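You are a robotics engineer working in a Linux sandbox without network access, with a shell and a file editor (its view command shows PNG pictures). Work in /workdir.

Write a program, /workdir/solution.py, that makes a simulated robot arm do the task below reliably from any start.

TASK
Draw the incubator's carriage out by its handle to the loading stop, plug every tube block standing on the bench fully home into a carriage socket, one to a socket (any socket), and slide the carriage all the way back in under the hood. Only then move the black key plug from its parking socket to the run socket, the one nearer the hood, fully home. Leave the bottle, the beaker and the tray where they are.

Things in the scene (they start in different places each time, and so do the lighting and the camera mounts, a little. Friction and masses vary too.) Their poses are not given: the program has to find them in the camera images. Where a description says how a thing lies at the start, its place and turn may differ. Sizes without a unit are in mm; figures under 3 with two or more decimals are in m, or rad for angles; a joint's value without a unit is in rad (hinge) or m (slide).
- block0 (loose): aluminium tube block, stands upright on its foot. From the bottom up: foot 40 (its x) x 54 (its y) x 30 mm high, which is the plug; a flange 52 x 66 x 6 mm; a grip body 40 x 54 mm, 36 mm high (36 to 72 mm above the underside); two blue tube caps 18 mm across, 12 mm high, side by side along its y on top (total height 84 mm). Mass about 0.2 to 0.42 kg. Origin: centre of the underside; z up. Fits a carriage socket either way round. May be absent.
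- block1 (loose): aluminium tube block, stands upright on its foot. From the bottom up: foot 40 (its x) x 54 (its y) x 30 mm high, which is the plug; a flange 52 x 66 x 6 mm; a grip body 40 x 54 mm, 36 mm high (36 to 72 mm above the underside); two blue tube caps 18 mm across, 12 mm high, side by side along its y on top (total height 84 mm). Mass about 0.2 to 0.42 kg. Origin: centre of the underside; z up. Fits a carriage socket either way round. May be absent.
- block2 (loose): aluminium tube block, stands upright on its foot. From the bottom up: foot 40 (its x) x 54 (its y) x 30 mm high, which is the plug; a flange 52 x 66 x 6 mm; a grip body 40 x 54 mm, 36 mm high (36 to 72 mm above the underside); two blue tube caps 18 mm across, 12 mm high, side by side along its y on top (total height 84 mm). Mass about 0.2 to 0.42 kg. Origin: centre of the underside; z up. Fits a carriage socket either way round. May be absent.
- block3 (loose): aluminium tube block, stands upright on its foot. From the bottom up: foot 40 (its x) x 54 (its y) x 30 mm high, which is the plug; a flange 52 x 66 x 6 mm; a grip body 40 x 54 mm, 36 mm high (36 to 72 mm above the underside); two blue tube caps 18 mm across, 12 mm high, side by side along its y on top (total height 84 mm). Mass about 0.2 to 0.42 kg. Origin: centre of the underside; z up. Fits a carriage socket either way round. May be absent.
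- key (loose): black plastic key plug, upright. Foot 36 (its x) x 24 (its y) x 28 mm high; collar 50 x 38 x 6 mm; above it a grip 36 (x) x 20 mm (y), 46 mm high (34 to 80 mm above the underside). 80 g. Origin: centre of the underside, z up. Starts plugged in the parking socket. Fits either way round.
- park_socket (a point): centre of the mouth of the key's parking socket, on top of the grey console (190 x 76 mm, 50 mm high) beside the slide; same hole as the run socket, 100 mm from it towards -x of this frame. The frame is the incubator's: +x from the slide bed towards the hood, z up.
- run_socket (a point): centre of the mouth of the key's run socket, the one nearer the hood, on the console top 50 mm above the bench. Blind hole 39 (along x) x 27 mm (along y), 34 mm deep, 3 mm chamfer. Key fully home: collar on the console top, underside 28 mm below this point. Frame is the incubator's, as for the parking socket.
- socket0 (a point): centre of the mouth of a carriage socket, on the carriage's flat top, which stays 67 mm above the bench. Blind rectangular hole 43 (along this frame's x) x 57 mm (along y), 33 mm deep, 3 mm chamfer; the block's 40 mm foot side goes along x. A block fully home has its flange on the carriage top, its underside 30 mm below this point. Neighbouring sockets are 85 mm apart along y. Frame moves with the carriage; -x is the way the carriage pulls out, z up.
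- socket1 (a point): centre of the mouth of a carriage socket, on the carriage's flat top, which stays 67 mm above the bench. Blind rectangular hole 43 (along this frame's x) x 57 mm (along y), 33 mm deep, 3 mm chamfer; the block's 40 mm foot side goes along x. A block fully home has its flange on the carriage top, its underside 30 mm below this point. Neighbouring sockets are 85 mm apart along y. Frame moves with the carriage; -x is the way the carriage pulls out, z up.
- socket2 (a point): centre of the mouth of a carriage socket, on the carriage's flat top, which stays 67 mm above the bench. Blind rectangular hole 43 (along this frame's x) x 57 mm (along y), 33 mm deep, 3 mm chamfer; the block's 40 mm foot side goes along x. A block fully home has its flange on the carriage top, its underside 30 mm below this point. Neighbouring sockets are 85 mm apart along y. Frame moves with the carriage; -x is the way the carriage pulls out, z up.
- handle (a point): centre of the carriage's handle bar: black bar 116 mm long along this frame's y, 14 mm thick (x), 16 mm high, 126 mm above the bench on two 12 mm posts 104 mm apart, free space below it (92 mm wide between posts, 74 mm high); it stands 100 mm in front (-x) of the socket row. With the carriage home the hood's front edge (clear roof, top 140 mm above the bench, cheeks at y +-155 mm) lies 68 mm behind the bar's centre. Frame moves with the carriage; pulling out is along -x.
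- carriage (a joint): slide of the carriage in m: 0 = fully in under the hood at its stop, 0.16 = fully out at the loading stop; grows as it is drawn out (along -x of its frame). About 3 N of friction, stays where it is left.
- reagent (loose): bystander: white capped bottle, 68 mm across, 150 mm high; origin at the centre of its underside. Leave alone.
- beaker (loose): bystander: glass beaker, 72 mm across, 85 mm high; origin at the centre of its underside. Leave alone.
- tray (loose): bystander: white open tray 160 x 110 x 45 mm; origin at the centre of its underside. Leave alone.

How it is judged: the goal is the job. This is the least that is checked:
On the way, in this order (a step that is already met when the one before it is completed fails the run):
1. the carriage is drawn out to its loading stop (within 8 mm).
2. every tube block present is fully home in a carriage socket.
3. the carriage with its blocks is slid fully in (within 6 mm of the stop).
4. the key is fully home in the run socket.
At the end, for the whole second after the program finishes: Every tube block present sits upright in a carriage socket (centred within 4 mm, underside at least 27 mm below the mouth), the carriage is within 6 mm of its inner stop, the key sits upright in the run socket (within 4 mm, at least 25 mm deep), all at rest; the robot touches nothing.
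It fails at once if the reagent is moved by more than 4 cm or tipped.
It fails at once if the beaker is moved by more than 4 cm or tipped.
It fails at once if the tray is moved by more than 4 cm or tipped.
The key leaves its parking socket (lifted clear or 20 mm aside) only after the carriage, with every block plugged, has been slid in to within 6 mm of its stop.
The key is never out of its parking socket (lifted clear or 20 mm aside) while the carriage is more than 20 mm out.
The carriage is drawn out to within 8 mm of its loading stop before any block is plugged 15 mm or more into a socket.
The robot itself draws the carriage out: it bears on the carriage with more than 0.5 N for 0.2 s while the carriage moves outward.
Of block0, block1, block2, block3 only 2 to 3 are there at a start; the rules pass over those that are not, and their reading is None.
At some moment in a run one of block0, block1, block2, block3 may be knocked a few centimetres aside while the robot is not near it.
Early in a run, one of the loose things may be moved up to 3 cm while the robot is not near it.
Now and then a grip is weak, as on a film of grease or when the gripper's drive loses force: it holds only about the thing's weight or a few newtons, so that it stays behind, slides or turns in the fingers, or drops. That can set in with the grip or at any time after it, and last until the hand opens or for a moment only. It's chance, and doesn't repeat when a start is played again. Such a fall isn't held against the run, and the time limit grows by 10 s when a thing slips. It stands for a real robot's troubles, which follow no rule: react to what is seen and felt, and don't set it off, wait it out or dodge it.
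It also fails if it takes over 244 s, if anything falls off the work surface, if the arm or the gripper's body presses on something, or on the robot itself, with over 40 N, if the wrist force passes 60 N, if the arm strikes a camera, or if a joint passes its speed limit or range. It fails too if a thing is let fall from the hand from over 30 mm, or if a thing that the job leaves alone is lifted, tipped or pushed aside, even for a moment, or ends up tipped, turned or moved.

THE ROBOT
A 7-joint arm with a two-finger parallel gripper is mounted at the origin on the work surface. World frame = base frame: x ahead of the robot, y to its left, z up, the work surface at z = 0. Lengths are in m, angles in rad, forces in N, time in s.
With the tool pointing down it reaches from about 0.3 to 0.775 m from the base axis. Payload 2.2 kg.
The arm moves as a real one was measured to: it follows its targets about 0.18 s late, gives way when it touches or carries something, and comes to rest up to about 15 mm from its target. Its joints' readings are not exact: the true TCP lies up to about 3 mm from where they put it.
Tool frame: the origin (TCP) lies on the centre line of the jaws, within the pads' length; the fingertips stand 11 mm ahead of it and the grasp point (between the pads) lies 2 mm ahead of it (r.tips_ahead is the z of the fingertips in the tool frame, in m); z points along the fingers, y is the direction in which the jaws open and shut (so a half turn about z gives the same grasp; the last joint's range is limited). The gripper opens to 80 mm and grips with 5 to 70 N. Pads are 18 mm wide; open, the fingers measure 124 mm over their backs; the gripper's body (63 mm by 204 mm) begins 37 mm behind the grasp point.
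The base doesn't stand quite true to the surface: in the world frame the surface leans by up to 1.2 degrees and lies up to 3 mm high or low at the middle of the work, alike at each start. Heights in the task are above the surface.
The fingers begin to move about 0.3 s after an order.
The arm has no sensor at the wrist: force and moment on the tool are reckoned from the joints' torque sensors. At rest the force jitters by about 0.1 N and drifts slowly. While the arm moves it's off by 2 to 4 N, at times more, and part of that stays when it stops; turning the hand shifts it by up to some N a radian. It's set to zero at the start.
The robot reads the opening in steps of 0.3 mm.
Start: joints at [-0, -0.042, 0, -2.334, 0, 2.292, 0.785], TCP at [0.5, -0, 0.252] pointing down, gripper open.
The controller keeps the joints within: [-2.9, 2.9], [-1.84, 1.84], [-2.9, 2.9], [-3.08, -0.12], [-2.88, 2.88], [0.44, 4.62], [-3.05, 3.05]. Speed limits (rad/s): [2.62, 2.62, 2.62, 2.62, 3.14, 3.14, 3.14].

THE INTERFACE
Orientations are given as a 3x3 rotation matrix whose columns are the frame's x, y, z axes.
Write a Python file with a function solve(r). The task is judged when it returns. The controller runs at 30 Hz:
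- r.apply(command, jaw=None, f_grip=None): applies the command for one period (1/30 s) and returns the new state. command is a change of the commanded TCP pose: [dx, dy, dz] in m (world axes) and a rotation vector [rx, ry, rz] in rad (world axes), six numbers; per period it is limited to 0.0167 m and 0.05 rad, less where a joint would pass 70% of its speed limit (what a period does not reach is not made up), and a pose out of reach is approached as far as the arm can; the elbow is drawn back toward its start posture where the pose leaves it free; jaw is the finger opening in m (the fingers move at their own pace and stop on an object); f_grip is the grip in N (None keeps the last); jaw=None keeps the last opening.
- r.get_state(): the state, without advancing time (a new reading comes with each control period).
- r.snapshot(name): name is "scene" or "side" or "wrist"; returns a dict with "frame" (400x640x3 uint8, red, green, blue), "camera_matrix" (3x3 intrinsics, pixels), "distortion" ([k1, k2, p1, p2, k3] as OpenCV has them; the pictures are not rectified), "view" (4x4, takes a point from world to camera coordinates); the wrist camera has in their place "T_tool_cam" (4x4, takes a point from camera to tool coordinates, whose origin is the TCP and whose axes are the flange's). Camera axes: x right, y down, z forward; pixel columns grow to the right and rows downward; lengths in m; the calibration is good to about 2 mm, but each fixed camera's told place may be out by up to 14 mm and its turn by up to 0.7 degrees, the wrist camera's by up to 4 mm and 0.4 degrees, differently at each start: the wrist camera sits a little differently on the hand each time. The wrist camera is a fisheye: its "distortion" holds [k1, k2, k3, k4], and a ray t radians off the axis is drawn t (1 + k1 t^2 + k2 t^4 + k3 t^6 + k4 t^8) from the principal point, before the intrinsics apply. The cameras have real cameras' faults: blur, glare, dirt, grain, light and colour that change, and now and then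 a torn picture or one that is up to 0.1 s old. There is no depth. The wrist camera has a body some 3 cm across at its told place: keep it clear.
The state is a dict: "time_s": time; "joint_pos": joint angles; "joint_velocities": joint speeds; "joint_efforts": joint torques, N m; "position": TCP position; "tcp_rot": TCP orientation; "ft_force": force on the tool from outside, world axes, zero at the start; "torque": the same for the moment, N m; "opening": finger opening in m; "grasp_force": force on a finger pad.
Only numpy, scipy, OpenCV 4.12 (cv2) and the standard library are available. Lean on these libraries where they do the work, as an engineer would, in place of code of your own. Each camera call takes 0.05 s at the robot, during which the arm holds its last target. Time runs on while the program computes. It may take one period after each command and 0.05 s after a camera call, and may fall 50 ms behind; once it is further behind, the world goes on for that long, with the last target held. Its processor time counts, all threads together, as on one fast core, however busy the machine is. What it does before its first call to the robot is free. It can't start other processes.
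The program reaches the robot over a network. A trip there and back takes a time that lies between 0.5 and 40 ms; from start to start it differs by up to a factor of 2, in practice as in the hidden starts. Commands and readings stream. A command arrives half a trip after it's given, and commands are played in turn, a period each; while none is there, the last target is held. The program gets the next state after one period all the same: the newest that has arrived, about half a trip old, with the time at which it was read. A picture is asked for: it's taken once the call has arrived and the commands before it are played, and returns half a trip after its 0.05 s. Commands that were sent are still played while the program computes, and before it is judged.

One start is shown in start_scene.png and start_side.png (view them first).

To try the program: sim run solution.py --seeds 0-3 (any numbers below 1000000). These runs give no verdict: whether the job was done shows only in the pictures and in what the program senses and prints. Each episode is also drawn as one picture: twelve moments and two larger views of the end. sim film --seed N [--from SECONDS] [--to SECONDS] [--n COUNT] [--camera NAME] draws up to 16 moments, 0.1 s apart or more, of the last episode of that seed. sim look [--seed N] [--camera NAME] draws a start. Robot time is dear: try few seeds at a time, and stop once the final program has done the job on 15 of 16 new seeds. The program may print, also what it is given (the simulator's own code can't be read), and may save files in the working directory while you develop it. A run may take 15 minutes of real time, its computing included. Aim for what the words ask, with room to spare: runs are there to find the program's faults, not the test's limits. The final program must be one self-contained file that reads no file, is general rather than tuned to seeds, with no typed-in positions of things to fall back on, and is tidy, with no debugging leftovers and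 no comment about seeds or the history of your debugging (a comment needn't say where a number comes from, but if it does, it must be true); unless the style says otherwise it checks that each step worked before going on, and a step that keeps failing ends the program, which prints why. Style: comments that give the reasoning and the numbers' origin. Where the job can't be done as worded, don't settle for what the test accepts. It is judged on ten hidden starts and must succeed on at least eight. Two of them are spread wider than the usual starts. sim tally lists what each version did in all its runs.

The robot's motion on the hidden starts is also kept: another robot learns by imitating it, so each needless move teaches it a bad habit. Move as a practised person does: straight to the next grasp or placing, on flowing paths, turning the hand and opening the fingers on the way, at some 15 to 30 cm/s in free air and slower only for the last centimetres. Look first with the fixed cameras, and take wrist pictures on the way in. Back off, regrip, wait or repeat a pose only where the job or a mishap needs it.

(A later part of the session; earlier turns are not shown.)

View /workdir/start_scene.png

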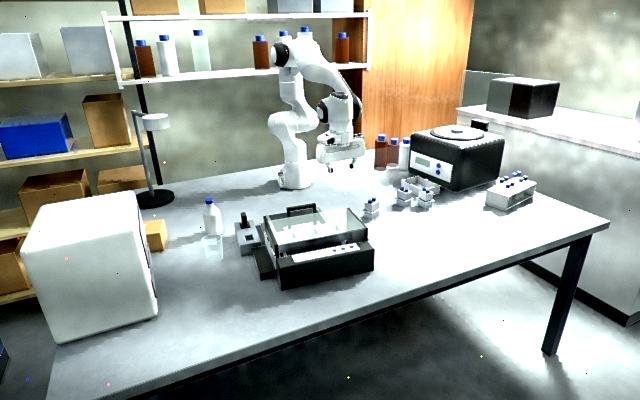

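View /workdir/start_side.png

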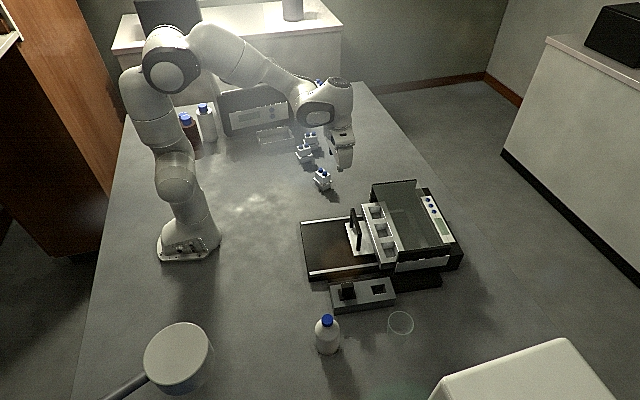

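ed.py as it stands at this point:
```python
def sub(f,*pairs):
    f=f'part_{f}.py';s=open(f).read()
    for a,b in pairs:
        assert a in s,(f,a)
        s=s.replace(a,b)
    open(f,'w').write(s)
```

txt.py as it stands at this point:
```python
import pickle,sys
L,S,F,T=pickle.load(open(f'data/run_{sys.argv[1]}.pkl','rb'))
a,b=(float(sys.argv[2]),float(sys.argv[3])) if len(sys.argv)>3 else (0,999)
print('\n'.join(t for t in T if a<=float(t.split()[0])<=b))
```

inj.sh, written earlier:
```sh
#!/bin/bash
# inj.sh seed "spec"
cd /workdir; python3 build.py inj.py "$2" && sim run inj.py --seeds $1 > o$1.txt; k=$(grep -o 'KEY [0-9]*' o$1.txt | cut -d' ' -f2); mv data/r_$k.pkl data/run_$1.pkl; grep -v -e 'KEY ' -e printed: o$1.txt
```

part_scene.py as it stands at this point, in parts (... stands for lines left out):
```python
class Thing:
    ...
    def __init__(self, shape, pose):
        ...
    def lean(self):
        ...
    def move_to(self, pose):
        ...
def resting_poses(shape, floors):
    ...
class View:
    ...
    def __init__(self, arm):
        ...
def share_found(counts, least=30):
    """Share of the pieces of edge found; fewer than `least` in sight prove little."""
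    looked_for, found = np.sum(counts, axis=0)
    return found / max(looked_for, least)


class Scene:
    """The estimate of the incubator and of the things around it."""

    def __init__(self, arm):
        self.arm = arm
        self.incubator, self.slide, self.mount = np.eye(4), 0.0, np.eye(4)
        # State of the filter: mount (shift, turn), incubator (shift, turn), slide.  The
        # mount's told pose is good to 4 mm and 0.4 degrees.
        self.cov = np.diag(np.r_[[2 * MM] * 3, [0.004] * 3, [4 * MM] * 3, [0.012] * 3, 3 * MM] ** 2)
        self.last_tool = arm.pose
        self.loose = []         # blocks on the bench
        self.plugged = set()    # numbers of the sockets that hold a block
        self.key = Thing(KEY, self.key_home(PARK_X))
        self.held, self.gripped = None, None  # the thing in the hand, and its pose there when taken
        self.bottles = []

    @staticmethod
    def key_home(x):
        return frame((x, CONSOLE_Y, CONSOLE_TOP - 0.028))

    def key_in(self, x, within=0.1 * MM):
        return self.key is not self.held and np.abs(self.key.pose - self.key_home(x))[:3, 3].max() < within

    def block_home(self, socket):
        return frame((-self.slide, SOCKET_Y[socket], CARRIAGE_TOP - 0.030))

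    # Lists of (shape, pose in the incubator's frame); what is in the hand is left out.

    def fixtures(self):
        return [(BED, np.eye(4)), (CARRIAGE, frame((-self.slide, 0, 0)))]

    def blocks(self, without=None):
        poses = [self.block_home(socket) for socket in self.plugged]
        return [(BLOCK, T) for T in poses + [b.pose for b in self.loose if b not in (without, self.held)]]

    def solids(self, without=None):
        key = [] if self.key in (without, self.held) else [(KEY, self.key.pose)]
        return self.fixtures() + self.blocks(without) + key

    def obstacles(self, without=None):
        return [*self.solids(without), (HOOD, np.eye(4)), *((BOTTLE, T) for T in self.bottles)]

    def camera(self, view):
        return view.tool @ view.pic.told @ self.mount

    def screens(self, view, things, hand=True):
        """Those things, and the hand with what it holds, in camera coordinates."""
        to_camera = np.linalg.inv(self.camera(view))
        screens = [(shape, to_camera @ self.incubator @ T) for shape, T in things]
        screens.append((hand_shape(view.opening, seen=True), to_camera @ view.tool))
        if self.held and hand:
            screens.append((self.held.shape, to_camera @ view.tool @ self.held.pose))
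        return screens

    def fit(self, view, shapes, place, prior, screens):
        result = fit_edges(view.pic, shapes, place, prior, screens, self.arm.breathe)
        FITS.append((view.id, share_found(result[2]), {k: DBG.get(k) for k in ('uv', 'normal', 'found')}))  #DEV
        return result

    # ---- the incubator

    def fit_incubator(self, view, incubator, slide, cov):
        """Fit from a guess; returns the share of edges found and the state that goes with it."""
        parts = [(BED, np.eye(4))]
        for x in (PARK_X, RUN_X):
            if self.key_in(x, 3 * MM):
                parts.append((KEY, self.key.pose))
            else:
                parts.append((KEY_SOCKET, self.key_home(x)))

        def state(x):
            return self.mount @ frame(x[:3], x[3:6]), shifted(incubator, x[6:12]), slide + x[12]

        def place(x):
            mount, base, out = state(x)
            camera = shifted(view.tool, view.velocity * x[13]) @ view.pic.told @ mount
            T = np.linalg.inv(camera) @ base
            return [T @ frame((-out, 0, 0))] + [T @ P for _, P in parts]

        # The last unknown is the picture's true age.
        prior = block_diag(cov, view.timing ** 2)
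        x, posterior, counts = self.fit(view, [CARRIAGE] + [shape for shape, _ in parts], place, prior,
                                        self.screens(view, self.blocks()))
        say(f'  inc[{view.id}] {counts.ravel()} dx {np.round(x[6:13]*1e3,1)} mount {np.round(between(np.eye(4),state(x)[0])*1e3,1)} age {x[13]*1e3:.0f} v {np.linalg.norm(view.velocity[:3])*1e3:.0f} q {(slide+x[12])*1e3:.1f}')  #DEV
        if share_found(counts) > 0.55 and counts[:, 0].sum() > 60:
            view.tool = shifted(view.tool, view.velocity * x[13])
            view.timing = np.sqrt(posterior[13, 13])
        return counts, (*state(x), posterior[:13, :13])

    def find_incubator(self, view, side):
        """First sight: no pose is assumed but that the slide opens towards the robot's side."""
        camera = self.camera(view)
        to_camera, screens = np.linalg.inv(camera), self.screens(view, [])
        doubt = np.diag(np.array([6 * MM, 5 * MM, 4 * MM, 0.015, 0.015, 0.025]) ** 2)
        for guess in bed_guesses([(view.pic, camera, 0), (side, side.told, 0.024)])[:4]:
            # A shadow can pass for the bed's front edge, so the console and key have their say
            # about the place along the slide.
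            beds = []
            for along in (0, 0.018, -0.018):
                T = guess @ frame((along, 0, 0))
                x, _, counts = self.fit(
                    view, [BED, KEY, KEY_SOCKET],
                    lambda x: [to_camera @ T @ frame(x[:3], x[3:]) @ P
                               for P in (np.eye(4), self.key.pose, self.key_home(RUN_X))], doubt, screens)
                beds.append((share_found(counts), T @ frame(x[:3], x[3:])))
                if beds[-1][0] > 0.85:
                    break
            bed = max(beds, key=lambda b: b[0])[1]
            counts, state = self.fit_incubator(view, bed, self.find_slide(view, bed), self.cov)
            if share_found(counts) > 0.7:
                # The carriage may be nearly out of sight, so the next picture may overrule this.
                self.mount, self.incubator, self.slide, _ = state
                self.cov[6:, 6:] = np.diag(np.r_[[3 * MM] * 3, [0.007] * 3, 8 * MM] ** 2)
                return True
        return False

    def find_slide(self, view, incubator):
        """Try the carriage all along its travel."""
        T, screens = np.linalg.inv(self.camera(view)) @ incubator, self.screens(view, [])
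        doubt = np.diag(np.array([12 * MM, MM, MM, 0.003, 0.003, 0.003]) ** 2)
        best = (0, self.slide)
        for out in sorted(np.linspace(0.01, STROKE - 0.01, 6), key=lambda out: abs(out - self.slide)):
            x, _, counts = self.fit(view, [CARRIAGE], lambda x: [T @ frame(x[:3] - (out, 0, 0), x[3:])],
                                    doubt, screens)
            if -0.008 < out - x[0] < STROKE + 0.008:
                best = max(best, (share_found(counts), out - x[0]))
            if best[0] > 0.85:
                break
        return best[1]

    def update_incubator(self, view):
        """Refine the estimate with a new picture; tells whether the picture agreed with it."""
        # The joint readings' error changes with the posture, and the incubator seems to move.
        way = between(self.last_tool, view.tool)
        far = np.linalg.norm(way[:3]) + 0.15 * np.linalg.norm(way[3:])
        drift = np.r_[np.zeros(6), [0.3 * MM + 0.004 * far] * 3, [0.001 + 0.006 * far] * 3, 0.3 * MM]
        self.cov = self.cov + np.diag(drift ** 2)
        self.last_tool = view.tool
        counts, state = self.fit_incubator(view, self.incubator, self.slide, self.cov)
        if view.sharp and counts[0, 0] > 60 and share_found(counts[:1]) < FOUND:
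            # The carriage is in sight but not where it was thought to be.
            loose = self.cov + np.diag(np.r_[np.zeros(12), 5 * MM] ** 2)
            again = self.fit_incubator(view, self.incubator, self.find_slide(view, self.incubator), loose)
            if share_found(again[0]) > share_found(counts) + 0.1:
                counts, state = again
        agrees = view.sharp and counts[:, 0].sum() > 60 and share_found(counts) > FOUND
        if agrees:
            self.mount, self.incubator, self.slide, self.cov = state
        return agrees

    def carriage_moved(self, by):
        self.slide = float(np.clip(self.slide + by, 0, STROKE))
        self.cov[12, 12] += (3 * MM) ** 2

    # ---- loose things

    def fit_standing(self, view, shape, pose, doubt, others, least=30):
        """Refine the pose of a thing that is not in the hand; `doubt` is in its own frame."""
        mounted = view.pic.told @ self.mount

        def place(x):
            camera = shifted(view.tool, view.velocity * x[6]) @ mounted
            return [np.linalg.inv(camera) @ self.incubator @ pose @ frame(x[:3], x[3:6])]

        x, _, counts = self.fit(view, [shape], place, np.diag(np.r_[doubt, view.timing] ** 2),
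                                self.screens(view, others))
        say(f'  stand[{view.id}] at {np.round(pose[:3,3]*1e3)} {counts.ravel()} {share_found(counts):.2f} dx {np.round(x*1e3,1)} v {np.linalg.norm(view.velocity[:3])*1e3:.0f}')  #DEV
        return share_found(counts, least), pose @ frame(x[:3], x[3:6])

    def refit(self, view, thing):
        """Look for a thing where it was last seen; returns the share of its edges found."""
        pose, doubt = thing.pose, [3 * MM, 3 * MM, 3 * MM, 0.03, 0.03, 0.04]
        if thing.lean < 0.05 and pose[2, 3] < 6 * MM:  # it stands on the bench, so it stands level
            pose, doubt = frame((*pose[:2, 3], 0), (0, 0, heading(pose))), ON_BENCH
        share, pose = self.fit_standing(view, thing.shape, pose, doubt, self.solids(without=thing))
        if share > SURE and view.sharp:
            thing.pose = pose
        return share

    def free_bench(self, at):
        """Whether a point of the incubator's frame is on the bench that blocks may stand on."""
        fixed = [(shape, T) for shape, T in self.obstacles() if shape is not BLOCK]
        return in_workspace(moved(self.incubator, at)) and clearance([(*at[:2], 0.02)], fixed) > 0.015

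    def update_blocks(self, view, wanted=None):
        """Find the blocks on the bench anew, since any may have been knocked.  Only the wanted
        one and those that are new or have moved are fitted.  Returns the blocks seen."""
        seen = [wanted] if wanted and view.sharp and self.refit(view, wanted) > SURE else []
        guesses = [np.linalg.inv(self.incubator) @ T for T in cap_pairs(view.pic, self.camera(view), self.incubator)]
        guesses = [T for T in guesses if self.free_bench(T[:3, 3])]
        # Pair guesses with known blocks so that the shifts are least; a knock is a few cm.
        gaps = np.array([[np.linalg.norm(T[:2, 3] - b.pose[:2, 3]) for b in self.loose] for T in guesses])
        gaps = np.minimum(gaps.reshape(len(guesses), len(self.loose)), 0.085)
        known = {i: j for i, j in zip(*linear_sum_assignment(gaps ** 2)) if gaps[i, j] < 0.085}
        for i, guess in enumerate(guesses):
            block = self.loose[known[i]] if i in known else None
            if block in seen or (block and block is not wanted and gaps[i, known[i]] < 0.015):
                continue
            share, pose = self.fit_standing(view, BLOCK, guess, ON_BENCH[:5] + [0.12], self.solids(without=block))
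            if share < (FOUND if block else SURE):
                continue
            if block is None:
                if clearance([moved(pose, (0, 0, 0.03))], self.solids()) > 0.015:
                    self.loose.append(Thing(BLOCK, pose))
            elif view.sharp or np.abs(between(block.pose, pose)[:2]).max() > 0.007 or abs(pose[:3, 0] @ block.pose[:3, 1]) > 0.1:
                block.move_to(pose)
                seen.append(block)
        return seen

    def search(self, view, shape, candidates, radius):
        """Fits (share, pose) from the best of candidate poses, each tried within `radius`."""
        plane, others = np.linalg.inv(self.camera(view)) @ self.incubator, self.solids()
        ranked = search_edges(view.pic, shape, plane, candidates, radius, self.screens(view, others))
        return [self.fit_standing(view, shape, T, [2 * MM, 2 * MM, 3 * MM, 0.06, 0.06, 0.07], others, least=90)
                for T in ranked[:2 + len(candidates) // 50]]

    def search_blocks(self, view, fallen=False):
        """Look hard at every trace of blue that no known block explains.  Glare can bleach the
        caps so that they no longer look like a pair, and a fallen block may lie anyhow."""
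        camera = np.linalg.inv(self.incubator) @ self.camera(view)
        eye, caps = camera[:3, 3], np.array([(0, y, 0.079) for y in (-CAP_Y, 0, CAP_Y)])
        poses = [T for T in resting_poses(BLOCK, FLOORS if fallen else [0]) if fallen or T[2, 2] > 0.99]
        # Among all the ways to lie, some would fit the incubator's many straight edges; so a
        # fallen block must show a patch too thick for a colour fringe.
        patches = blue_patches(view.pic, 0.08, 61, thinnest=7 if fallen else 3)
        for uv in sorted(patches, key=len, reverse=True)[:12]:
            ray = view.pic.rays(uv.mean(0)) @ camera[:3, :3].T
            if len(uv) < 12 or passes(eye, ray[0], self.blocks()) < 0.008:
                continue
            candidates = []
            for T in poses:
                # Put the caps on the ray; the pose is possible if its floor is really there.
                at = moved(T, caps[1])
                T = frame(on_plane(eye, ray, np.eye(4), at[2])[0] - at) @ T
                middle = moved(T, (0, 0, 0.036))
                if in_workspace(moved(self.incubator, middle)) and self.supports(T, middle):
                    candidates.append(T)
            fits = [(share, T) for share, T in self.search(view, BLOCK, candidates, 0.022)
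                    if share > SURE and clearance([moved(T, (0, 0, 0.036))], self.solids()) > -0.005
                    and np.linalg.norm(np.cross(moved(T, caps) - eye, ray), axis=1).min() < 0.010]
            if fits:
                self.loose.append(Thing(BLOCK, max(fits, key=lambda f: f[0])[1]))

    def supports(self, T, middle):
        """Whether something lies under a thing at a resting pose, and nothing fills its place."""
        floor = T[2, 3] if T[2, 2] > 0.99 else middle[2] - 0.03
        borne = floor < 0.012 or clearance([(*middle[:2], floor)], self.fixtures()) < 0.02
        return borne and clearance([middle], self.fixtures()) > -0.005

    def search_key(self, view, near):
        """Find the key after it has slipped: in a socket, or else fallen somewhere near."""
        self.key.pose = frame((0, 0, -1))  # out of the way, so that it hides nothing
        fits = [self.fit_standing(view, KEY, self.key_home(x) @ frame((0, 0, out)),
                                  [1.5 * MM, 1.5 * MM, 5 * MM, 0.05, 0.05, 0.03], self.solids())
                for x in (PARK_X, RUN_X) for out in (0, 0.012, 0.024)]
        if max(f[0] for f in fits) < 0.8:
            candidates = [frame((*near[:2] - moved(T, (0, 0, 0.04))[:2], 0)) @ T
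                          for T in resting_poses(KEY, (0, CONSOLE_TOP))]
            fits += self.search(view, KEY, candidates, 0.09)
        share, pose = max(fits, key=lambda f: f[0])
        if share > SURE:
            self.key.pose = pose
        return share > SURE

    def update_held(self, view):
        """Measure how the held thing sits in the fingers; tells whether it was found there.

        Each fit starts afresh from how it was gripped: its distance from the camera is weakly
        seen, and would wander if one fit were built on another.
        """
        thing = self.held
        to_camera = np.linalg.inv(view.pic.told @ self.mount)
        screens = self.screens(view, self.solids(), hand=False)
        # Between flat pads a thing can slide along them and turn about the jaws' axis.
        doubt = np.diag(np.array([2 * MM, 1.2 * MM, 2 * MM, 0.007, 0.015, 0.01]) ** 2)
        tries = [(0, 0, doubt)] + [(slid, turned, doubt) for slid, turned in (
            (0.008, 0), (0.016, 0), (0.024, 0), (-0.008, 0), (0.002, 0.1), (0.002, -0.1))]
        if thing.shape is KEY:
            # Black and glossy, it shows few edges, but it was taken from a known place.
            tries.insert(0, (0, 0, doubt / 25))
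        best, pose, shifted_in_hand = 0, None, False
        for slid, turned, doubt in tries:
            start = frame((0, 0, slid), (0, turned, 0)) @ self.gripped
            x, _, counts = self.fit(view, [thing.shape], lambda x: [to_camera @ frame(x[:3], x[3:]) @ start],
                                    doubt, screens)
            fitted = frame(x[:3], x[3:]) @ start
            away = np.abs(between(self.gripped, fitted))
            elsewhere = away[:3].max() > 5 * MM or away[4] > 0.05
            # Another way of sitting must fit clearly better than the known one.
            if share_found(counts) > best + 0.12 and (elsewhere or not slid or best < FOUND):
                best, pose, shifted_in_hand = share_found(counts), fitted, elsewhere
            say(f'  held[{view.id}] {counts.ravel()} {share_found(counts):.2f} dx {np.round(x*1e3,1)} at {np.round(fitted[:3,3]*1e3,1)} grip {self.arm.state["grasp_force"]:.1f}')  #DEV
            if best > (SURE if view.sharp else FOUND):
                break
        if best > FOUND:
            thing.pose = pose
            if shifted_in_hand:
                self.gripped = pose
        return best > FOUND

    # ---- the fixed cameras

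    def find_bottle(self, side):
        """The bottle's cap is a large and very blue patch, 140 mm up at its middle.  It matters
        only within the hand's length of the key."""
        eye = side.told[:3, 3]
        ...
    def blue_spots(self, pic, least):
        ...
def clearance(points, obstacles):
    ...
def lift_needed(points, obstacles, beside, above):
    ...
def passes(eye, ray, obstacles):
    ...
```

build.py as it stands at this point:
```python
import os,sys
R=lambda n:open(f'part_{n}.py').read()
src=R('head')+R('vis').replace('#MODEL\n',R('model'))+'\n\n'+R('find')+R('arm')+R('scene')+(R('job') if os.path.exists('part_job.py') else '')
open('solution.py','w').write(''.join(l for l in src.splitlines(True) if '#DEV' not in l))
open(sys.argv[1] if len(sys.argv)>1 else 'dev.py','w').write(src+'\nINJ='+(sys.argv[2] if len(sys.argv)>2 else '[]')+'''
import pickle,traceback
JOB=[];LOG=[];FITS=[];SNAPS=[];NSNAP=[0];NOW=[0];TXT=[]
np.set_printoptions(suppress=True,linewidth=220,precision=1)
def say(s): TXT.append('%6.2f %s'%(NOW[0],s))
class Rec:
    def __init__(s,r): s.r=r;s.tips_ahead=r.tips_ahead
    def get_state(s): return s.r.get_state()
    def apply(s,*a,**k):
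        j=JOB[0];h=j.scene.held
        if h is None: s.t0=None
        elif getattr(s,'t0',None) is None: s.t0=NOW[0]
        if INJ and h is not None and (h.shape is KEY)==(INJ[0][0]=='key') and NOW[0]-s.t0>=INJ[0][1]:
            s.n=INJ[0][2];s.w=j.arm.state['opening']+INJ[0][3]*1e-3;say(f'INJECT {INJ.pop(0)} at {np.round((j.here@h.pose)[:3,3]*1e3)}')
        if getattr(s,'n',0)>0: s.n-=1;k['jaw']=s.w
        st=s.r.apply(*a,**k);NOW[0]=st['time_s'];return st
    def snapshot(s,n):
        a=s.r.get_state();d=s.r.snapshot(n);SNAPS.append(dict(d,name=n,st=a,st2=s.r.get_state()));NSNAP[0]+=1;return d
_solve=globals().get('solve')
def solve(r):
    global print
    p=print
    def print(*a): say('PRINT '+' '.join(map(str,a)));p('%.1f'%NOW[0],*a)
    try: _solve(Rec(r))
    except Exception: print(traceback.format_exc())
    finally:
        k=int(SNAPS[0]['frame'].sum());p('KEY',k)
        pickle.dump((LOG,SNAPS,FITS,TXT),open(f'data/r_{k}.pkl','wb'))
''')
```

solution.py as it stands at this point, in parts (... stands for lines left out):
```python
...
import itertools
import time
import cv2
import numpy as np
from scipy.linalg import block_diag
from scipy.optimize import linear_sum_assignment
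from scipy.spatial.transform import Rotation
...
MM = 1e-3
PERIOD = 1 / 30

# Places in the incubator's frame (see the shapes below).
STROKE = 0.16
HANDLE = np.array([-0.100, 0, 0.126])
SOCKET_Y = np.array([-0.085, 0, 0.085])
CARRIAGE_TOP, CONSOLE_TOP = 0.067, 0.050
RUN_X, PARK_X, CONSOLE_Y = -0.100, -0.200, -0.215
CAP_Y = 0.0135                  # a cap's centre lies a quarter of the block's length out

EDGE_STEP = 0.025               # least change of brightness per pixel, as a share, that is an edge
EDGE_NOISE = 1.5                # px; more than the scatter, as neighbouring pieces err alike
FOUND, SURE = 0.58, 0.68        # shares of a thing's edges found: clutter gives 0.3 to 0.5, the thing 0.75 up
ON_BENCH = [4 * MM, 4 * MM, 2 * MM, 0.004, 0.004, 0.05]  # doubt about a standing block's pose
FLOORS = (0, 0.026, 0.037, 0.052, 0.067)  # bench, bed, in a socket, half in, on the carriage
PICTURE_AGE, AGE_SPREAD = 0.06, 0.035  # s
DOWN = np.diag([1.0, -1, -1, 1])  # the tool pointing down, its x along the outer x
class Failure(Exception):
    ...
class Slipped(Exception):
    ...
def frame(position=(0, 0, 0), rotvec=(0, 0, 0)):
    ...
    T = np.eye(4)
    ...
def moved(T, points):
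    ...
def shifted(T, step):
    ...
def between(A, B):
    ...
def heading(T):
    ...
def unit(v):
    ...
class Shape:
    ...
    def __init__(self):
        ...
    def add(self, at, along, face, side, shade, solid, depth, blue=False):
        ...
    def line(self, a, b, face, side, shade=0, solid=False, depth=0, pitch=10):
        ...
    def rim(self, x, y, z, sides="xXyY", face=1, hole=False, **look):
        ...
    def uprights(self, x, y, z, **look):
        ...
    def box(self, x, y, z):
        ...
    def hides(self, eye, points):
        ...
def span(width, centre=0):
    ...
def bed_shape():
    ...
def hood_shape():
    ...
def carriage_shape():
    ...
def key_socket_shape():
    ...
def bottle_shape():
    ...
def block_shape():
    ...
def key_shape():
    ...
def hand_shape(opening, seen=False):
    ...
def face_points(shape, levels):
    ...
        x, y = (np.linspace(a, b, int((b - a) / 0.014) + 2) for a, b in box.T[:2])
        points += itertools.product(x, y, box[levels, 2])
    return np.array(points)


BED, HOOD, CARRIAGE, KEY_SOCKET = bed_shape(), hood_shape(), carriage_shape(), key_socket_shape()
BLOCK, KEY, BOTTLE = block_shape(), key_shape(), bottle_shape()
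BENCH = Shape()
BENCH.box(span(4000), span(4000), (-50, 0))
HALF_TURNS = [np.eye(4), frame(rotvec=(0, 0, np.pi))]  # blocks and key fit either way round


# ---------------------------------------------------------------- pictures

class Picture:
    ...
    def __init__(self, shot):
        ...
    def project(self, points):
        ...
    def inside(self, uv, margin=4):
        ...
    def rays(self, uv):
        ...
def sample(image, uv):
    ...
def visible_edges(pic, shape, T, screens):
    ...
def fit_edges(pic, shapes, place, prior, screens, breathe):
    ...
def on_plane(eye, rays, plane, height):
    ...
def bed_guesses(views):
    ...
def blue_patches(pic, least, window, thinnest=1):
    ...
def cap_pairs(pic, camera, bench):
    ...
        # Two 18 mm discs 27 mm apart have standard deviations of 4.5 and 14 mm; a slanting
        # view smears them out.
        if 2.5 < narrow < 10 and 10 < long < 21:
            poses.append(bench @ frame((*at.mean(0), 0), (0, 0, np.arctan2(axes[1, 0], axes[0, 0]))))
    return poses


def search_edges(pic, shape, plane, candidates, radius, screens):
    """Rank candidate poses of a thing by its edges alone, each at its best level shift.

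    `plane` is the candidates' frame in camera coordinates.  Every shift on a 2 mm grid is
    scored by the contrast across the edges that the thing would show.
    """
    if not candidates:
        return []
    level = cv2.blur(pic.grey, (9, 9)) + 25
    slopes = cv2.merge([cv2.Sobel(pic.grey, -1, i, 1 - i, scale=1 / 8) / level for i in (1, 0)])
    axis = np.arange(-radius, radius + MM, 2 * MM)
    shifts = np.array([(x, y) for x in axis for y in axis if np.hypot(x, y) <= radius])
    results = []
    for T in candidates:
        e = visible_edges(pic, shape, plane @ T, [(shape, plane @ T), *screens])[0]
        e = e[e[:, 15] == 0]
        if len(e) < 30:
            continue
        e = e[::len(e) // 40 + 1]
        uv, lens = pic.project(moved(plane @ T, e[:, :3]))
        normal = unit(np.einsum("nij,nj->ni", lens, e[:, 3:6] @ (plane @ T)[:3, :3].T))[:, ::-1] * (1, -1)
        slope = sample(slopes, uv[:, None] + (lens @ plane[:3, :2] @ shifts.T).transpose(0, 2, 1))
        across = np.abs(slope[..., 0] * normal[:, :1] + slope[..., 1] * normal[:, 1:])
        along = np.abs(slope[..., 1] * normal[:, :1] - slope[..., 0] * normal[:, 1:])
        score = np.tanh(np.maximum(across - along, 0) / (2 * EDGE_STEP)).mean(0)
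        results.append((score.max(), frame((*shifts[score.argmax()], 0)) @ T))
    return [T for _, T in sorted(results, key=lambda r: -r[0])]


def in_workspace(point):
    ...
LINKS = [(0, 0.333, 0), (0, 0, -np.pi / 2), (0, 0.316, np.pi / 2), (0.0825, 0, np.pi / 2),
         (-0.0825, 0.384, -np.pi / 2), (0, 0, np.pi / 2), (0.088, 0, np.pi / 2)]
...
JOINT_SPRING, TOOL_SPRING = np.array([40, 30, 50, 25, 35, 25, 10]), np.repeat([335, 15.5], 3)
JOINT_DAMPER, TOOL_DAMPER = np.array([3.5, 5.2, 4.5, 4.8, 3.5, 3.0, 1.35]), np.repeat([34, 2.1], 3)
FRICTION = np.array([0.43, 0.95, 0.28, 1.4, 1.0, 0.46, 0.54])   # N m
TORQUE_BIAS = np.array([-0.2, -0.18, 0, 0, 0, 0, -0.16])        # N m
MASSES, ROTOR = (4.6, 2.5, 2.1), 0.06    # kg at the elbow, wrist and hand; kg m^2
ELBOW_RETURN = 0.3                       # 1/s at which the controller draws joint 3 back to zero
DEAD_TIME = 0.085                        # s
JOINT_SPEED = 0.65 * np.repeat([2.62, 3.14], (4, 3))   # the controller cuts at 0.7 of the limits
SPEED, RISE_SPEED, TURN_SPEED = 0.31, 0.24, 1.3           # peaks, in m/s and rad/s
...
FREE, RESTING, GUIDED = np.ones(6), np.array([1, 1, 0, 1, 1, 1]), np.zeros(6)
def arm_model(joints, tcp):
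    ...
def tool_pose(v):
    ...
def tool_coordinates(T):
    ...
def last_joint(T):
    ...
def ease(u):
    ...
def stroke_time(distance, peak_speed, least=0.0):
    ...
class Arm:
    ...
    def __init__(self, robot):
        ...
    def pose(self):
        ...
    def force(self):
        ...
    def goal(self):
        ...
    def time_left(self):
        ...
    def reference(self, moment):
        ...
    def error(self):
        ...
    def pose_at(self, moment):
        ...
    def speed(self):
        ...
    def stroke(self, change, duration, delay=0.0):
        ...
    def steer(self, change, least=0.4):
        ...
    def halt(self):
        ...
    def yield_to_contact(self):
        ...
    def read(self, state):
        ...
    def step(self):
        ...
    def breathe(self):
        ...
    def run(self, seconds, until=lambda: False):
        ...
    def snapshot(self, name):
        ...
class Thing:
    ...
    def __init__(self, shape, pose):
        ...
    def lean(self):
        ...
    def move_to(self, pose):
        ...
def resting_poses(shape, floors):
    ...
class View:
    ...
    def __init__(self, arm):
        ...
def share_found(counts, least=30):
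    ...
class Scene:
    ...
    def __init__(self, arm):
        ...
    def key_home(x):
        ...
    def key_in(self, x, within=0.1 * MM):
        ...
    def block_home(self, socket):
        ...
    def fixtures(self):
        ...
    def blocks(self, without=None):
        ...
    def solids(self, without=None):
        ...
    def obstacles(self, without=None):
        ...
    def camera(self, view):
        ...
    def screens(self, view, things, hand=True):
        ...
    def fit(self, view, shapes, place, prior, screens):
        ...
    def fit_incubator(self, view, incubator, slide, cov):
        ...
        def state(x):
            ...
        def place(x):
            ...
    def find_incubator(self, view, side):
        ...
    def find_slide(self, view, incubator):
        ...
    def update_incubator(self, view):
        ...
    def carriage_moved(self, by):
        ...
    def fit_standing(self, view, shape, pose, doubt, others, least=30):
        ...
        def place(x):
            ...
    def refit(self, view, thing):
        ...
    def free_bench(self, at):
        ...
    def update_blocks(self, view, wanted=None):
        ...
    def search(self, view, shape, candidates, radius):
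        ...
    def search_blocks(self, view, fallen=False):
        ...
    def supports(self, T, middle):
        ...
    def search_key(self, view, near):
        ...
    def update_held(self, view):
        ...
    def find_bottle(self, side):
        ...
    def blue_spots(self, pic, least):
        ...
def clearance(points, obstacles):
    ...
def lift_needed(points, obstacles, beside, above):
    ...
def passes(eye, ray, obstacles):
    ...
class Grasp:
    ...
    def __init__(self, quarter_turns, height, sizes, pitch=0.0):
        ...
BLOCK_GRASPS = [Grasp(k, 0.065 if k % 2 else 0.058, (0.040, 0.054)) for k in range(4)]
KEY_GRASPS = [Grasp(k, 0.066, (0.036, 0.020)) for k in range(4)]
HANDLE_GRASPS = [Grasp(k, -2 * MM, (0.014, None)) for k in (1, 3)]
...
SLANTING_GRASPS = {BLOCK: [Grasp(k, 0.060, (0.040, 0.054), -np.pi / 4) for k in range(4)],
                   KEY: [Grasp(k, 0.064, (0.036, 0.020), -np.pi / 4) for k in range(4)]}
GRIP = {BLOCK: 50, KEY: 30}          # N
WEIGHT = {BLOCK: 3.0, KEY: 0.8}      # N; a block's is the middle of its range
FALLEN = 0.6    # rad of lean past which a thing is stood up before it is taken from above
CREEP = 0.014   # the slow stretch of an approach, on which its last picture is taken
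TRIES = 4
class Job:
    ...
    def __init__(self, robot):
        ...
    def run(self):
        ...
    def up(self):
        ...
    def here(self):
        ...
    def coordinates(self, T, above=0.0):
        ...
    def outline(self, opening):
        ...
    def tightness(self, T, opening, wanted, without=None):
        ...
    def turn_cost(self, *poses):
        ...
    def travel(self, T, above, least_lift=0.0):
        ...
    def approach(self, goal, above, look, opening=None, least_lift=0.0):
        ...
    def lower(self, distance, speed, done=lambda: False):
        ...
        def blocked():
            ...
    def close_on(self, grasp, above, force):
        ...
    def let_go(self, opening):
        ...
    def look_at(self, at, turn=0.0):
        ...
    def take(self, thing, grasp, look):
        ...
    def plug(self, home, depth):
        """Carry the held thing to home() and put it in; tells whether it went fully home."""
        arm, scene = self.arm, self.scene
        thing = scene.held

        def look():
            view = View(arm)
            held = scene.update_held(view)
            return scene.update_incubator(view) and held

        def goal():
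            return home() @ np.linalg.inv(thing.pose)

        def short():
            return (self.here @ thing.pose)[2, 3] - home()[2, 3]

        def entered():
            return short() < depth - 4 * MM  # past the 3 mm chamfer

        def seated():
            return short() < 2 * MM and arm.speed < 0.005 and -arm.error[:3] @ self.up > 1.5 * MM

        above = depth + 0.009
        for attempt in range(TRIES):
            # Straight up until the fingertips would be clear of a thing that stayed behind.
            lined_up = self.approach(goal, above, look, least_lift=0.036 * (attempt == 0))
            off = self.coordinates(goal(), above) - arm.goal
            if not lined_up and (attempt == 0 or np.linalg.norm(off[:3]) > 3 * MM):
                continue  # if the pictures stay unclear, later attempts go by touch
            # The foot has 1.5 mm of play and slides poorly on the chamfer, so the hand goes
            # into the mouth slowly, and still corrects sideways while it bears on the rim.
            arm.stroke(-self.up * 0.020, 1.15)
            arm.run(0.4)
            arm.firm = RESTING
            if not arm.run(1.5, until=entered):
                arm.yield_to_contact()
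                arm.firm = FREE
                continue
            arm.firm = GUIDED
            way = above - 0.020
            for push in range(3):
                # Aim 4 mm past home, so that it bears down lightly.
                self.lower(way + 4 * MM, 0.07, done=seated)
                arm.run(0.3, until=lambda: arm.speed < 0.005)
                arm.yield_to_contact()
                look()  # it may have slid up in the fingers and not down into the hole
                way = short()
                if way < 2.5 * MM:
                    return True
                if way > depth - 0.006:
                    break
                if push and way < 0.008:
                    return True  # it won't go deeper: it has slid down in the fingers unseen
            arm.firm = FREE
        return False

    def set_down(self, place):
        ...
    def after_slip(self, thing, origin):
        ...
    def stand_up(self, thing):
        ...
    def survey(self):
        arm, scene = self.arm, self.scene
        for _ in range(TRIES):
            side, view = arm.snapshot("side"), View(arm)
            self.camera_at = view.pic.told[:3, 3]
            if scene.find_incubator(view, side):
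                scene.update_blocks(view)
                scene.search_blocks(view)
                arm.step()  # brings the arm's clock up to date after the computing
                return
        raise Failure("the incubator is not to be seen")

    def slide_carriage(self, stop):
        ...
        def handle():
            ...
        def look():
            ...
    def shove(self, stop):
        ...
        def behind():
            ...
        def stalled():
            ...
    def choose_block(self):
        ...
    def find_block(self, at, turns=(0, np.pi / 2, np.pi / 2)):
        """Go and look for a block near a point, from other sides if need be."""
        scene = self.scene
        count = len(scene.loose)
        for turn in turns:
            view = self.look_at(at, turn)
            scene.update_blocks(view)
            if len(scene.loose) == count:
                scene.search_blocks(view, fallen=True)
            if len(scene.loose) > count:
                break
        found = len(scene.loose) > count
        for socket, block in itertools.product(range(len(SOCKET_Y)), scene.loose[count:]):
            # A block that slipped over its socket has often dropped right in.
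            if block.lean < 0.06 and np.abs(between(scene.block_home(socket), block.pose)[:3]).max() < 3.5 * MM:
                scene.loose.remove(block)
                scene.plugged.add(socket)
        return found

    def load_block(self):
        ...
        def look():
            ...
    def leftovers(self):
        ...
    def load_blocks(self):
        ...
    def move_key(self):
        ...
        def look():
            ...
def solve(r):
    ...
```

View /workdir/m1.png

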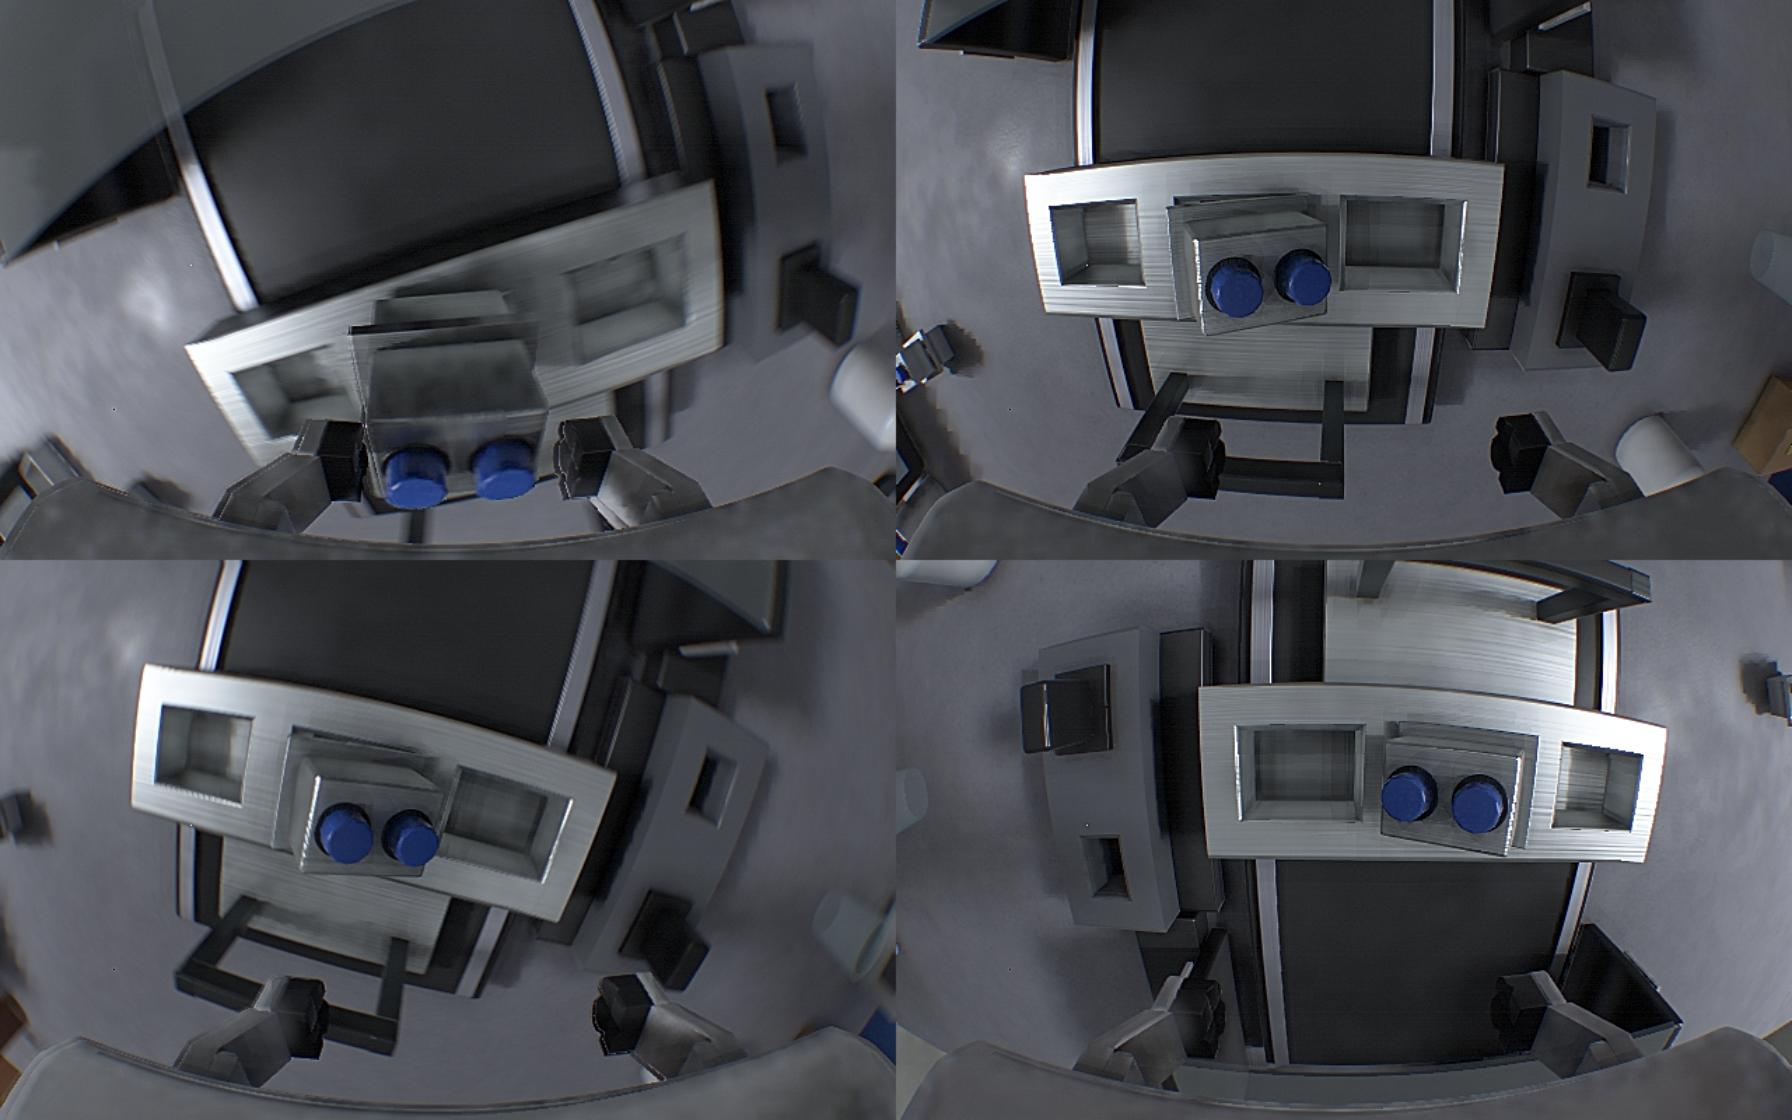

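```bash
cd /workdir; export OPENBLAS_NUM_THREADS=1; python3 - <<'P'
from ed import sub
s=open('part_scene.py').read()
a=s.index("    def search(self");b=s.index("    def supports")
s=s[:a]+'''    def search(self, view, shape, candidates, radius):
        """Fits (share, pose) from the best of candidate poses, each tried within `radius`."""
        plane, others = np.linalg.inv(self.camera(view)) @ self.incubator, self.solids()
        ranked = search_edges(view.pic, shape, plane, candidates, radius, self.screens(view, others))
        return [self.fit_standing(view, shape, T, [2 * MM, 2 * MM, 3 * MM, 0.06, 0.06, 0.07], others, least=90)
                for T in ranked[:2 + len(candidates) // 50]]

    def unexplained_blue(self, view, thinnest):
        """The camera's pose, and the blue patches (pixels, ray) that are not a known block's."""
        camera = np.linalg.inv(self.incubator) @ self.camera(view)
        patches = sorted(blue_patches(view.pic, 0.08, 61, thinnest), key=len, reverse=True)[:12]
        for uv in patches:
            ray = view.pic.rays(uv.mean(0)) @ camera[:3, :3].T
            if len(uv) >= 12 and passes(camera[:3, 3], ray[0], self.blocks()) > 0.008:
                yield camera, uv, ray

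    def search_bleached(self, view):
        """Find standing blocks whose caps no longer look like a pair in the glare: by their
        edges, around every trace of blue."""
        upright = [T for T in resting_poses(BLOCK, [0]) if T[2, 2] > 0.99]
        for camera, _, ray in self.unexplained_blue(view, thinnest=3):
            at = on_plane(camera[:3, 3], ray, np.eye(4), CAPS_MIDDLE[2])[0] * (1, 1, 0)
            if self.free_bench(at):
                share, pose = max(self.search(view, BLOCK, [frame(at) @ T for T in upright], 0.022),
                                  key=lambda f: f[0], default=(0, None))
                if share > SURE and clearance([moved(pose, (0, 0, 0.036))], self.solids()) > 0:
                    self.loose.append(Thing(BLOCK, pose))

    def search_fallen(self, view):
        """Find a block that may stand or lie anyhow.  Some way of lying would fit the
        incubator's many straight edges, so the caps' outline picks the poses to try."""
        patches = list(self.unexplained_blue(view, thinnest=7))
        # The two caps show as one patch or as two.
        for group in itertools.chain(itertools.combinations(patches, 2), itertools.combinations(patches, 1)):
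            camera, uv, rays = group[0][0], np.vstack([g[1] for g in group]), np.vstack([g[2] for g in group])
            if rays[0] @ rays[-1] < np.cos(0.35):
                continue
            to_camera, ranked = np.linalg.inv(camera), []
            for T in resting_poses(BLOCK, FLOORS):
                # Put the caps on the ray; the pose is possible if its floor is really there.
                at = moved(T, CAPS_MIDDLE)
                T = frame(on_plane(camera[:3, 3], rays.mean(0)[None], np.eye(4), at[2])[0] - at) @ T
                middle = moved(T, (0, 0, 0.036))
                if in_workspace(moved(self.incubator, middle)) and self.supports(T, middle):
                    ranked.append((caps_overlap(view.pic, to_camera @ T, uv), T))
            ranked.sort(key=lambda r: -r[0])
            fits = [self.fit_standing(view, BLOCK, T, [4 * MM, 4 * MM, 5 * MM, 0.08, 0.08, 0.07], self.solids(), 90)
                    for overlap, T in ranked[:16] if overlap > 0.4]
            fits = [(share + caps_overlap(view.pic, to_camera @ T, uv), T) for share, T in fits if share > FOUND]
            say(f'  fallen ranked {np.round([r[0] for r in ranked[:16]],2)*100} fits {[round(f[0],2) for f in fits]}')  #DEV
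            merit, pose = max(fits, key=lambda f: f[0], default=(0, None))
            if merit > FOUND + 0.7:
                self.loose.append(Thing(BLOCK, pose))
                return

'''+s[b:]
a=s.index("    def update_held");b=s.index("    # ---- the fixed cameras")
s=s[:a]+'''    def update_held(self, view, jolted):
        """Measure how the held thing sits in the fingers; tells whether it was found there.

        Each fit starts afresh from how it was gripped: its distance from the camera is weakly
        seen, and would wander if one fit were built on another.
        """
        thing = self.held
        to_camera = np.linalg.inv(view.pic.told @ self.mount)
        screens = self.screens(view, self.solids(), hand=False)

        def fit(slid=0.0, turned=0.0, scale=1.0):
            # Between flat pads a thing can slide along them and turn about the jaws' axis.
            doubt = scale * np.array([2 * MM, 1.2 * MM, 2 * MM, 0.007, 0.015, 0.01])
            start = frame((0, 0, slid), (0, turned, 0)) @ self.gripped
            x, _, counts = self.fit(view, [thing.shape], lambda x: [to_camera @ frame(x[:3], x[3:]) @ start],
                                    np.diag(doubt ** 2), screens)
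            say(f'  held[{view.id}] {counts.ravel()} {share_found(counts):.2f} dx {np.round(x*1e3,1)} at {np.round((frame(x[:3], x[3:]) @ start)[:3,3]*1e3,1)} grip {self.arm.state["grasp_force"]:.1f}')  #DEV
            return share_found(counts), frame(x[:3], x[3:]) @ start

        def far(pose):
            away = np.abs(between(self.gripped, pose))
            return away[:3].max() > 5 * MM or away[4] > 0.05

        # The key is black and glossy and shows few edges, but it was taken from a known place.
        share, pose = fit(scale=0.2 if thing.shape is KEY else 1)
        if thing.shape is KEY and share < SURE:
            share, pose = max((share + 0.1, pose), fit(), key=lambda f: f[0])
        if share < (SURE if jolted else FOUND):
            others = [fit(slid) for slid in (0.008, 0.016, 0.024, -0.008)] + [fit(0.002, t) for t in (0.1, -0.1)]
            # Another way of sitting must fit clearly better than the known one.
            share, pose = max([(share, pose)] + [f for f in others if f[0] > share + 0.12 and far(f[1])],
                              key=lambda f: f[0])
        if share > FOUND:
            thing.pose = pose
            if far(pose):
                self.gripped = pose
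        return share > FOUND

'''+s[b:]
open('part_scene.py','w').write(s)
sub('scene',('''        if share > SURE:
            self.key.pose = pose
        return share > SURE
''','''        if share > SURE:
            self.key.pose = pose
            for x in (PARK_X, RUN_X):
                if self.key_in(x, 3 * MM):  # then the socket tells its pose better than the fit
                    self.key.pose = self.key_home(x)
        return share > SURE
'''))
sub('head',("CAP_Y = 0.0135 ","CAPS_MIDDLE = np.array([0, 0, 0.079])  # of what shows of a block's caps, in its frame\nCAP_Y = 0.0135 "))
sub('find',("def search_edges(",'''def caps_overlap(pic, T, uv):
    """How well the caps of a block at pose T (camera coordinates) cover a patch of pixels:
    the area in common over the area of both."""
    corner = uv.min(0) - 40
    seen = np.zeros((np.ptp(uv, axis=0) + 80)[::-1], np.uint8)
    seen[tuple((uv - corner).T[::-1])] = 1
    drawn = np.zeros_like(seen)
    eye = np.linalg.inv(T)[:3, 3]
    for y in (-CAP_Y, CAP_Y):
        points = CAP_POINTS + (0, y, 0)
        points = points[~BLOCK.hides(eye, points)]
        if len(points) > 2:
            outline = np.rint(pic.project(moved(T, points))[0] - corner).astype(np.int32)
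            cv2.fillConvexPoly(drawn, cv2.convexHull(outline), 1)
    return np.count_nonzero(seen & drawn) / np.count_nonzero(seen | drawn)


def search_edges('''))
sub('model',("BENCH = Shape()","CAP_POINTS = np.array([(9 * np.cos(a), 9 * np.sin(a), z) for a in np.radians(np.arange(0, 360, 30))\n                       for z in (74, 79, 84)]) * MM\nBENCH = Shape()"))
sub('job',("scene.search_blocks(view)","scene.search_bleached(view)"),("scene.search_blocks(view, fallen=True)","scene.search_fallen(view)"),
("        thing = scene.held\n\n        def look():\n            view = View(arm)\n            held = scene.update_held(view)","        thing, attempt = scene.held, 0\n\n        def look():\n            view = View(arm)\n            held = scene.update_held(view, jolted=attempt > 0)"))
s=open('build.py').read()
s=s.replace("SNAPS.append(dict(d,name=n,","SNAPS.append(dict(d,name=n,scene=(lambda c:(c.incubator,c.slide,c.mount,c.cov,[b.pose for b in c.loose],set(c.plugged),c.key.pose))(JOB[0].scene),")
open('build.py','w').write(s)
P
./inj.sh 20 "[('block',1.0,12,3)]"; python3 txt.py 20 11 40| grep -v -e '  inc' | cut -c1-190 | head -70
```

```text
seed 20: ran (57.28 s, 0.54 s of it while the program computed)
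  peaks (forces smoothed over 0.04 s; joint_speed as a share of its limit): {'wrist_N': 10.55, 'joint_speed': 0.56}
    11.2 the block slipped
    47.9 the key slipped
    55.8 done: blocks plugged, carriage in, key in the run socket
seed 20 drawn, picture: /workdir/pics/film_49_20.png
1 run
 11.02   held[7] [132  40] 0.30 dx [ 3.4  0.   2.1 -0.7  6.2  0.8] at [ 3.   0.1 70.1] grip 0.4
 11.05   held[7] [127  40] 0.31 dx [ 2.  -0.1  2.1  0.4  1.2 -0.5] at [ 1.2 -0.1 78.1] grip 0.3
 11.08   held[7] [127  53] 0.42 dx [-0.2 -0.9 -1.   0.9 -0.6 -0.7] at [-1.1 -1.  83. ] grip 0.3
 11.12   held[7] [97 34] 0.35 dx [ 4.6  0.9  2.8 -1.2  0.4  2.2] at [ 3.8  0.9 54.8] grip 0.2
 11.15 PRINT the block slipped
 12.15 travel top 31 rise -41 across [   54.   330.    -6.    -3.    -2. -1309.] up 0.75 wait 0.40 span 2.02 sink 1.55 down 1.01
 16.52 travel top 103 rise 103 across [-12.  33.  -1.   6.   8.  -0.] up 0.80 wait 0.00 span 0.80 sink 0.15 down 0.75
 17.52   stand[8] at [-100.  238.    0.] [106  99] 0.93 dx [ -0.4  -0.7  -1.1  -0.1  -0.1 -12.    1.8] v 6
 17.52   stand[8] at [-277.  398.    0.] [50 40] 0.80 dx [  2.6  -5.6   2.    0.3   0.6 -98.3  -1.7] v 6
 17.52 choose cost 4.19 blk [-282.  402.    2.] lean 0.00 of 2 grasp 2 socket 0
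 17.52 travel top 0 rise -74 across [-169.  130.   -4.    0.   -1. 1681.] up 0.75 wait 0.00 span 2.43 sink 1.35 down 1.21
 19.40   stand[9] at [-281.  410.    0.] [128 116] 0.91 dx [  2.6  -1.3  -1.4   0.2  -0.8 -59.2  -1.9] v 138
 20.33   stand[10] at [-284.  410.    0.] [125 106] 0.85 dx [ 2.3 -1.5 -0.2  0.1  0.4 19.2 -2.6] v 31
 20.40   stand[10] at [-267.  188.    0.] [106  18] 0.17 dx [  1.6   6.7   3.5  -0.6   0.2 -57.3  33.5] v 31
 20.40 hover seen True change [-2.8  0.6  1.2  0.5 -1.1 19.2]
 21.57 closed 53.8 force 50.0 err [ 0.2  0.2  0.1 -2.2 -1.1  2.2]
 21.57 travel top 91 rise 90 across [ 131. -495.   11.   -0.    0. -364.] up 0.75 wait 0.05 span 3.10 sink 1.70 down 1.55
 23.93   held[11] [91 66] 0.73 dx [-0.8 -0.4 -1.4  1.2 -9.4 -3.3] at [-1.6 -0.4 58.6] grip 50.0
 25.00   held[12] [91 67] 0.74 dx [-0.4 -0.5 -1.6  2.2  1.2 -2. ] at [-0.6 -0.6 58.5] grip 50.0
 25.03 hover seen True change [-0.9 -0.2 -1.1 -4.8 14.8  1.6]
 26.93 rim short 28.5 off [ 2.4 -0.2 28.5 -0.6 -6.6  0.5] force [-0.   0.7  4. ]
 26.93 travel top 24 rise 24 across [-2.  0. -0.  1.  7. -1.] up 0.75 wait 0.00 span 0.80 sink 0.15 down 0.75
 28.02   held[13] [91 68] 0.75 dx [ 0.  -0.3 -1.6  2.2  3.7 -3.2] at [-0.  -0.4 58.5] grip 50.0
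 28.06 hover seen True change [-0.3  0.2 -0.1 -0.4  3.1 -1.2]
 29.46 lowered short -0.8 off [ 0.1 -0.5 -0.8  3.1 -0.9 -2.5] force [-2.7  1.3  0.5] err [-0.  -0.6  3.3  3.1 -0.8 -2.4]
 29.46   held[14] [63 60] 0.95 dx [-0.5 -0.2 -1.5  0.8 -8.2 -2.8] at [-1.3 -0.3 58.6] grip 50.0
 29.46 seen short -0.7 off [-1.6 -1.6 -0.7 -0.5 12.3 -2.6]
 29.89 choose cost 3.76 blk [-100.  239.   -1.] lean 0.00 of 1 grasp 2 socket 2
 29.89 travel top 53 rise 18 across [  56.  326.   -7.    1.   -4. 1266.] up 0.75 wait 0.35 span 2.00 sink 1.50 down 1.00
 31.86   stand[15] at [-102.  246.    0.] [101  44] 0.44 dx [ 0.8  0.  -0.3 -0.2  0.3 44.3  0.3] v 235
 32.59   stand[16] at [-100.  239.    0.] [123 100] 0.81 dx [-0.2 -1.9 -0.2  0.4 -0.7 -2.4 -0.5] v 29
 32.59 hover seen True change [-1.8  0.8  0.9 -0.7 -0.3 -2.4]
 33.76 closed 53.8 force 49.9 err [ 0.7 -0.7  0.8  5.2  1.8 -3.1]
 33.76 travel top 92 rise 91 across [  -56.  -155.     3.     1.     0. -1258.] up 0.75 wait 0.30 span 1.82 sink 1.35 down 0.91
 35.46   held[17] [97 69] 0.71 dx [ 0.7 -0.2  0.9 -1.2 -6.2  1.3] at [ 0.5 -0.1 61.7] grip 50.0
 36.23   held[18] [94 64] 0.68 dx [ 0.2 -0.2  0.8  0.3  0.4 -1.5] at [ 0.4 -0.2 61.6] grip 50.0
 36.26 hover seen True change [ 1.  -0.4  0.5 -1.2  5.3 -2.1]
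 37.62 lowered short -0.1 off [ 0.1 -0.3 -0.1  6.7 -0.1 -4.6] force [-2.   1.4  0.8] err [ 0.  -0.7  3.9  6.7 -0.1 -4.6]
 37.62   held[19] [64 52] 0.81 dx [-0.2 -0.1  1.1 -0.5 -2.  -0.9] at [-0.2 -0.1 61.9] grip 50.0
 37.62 seen short -1.1 off [-0.9 -1.1 -1.1  4.4  3.2 -5.3]
 38.06 travel top 72 rise 72 across [  -99.   -84.     1.    -5.    -1. -1565.] up 0.75 wait 0.25 span 2.26 sink 1.50 down 1.13
```

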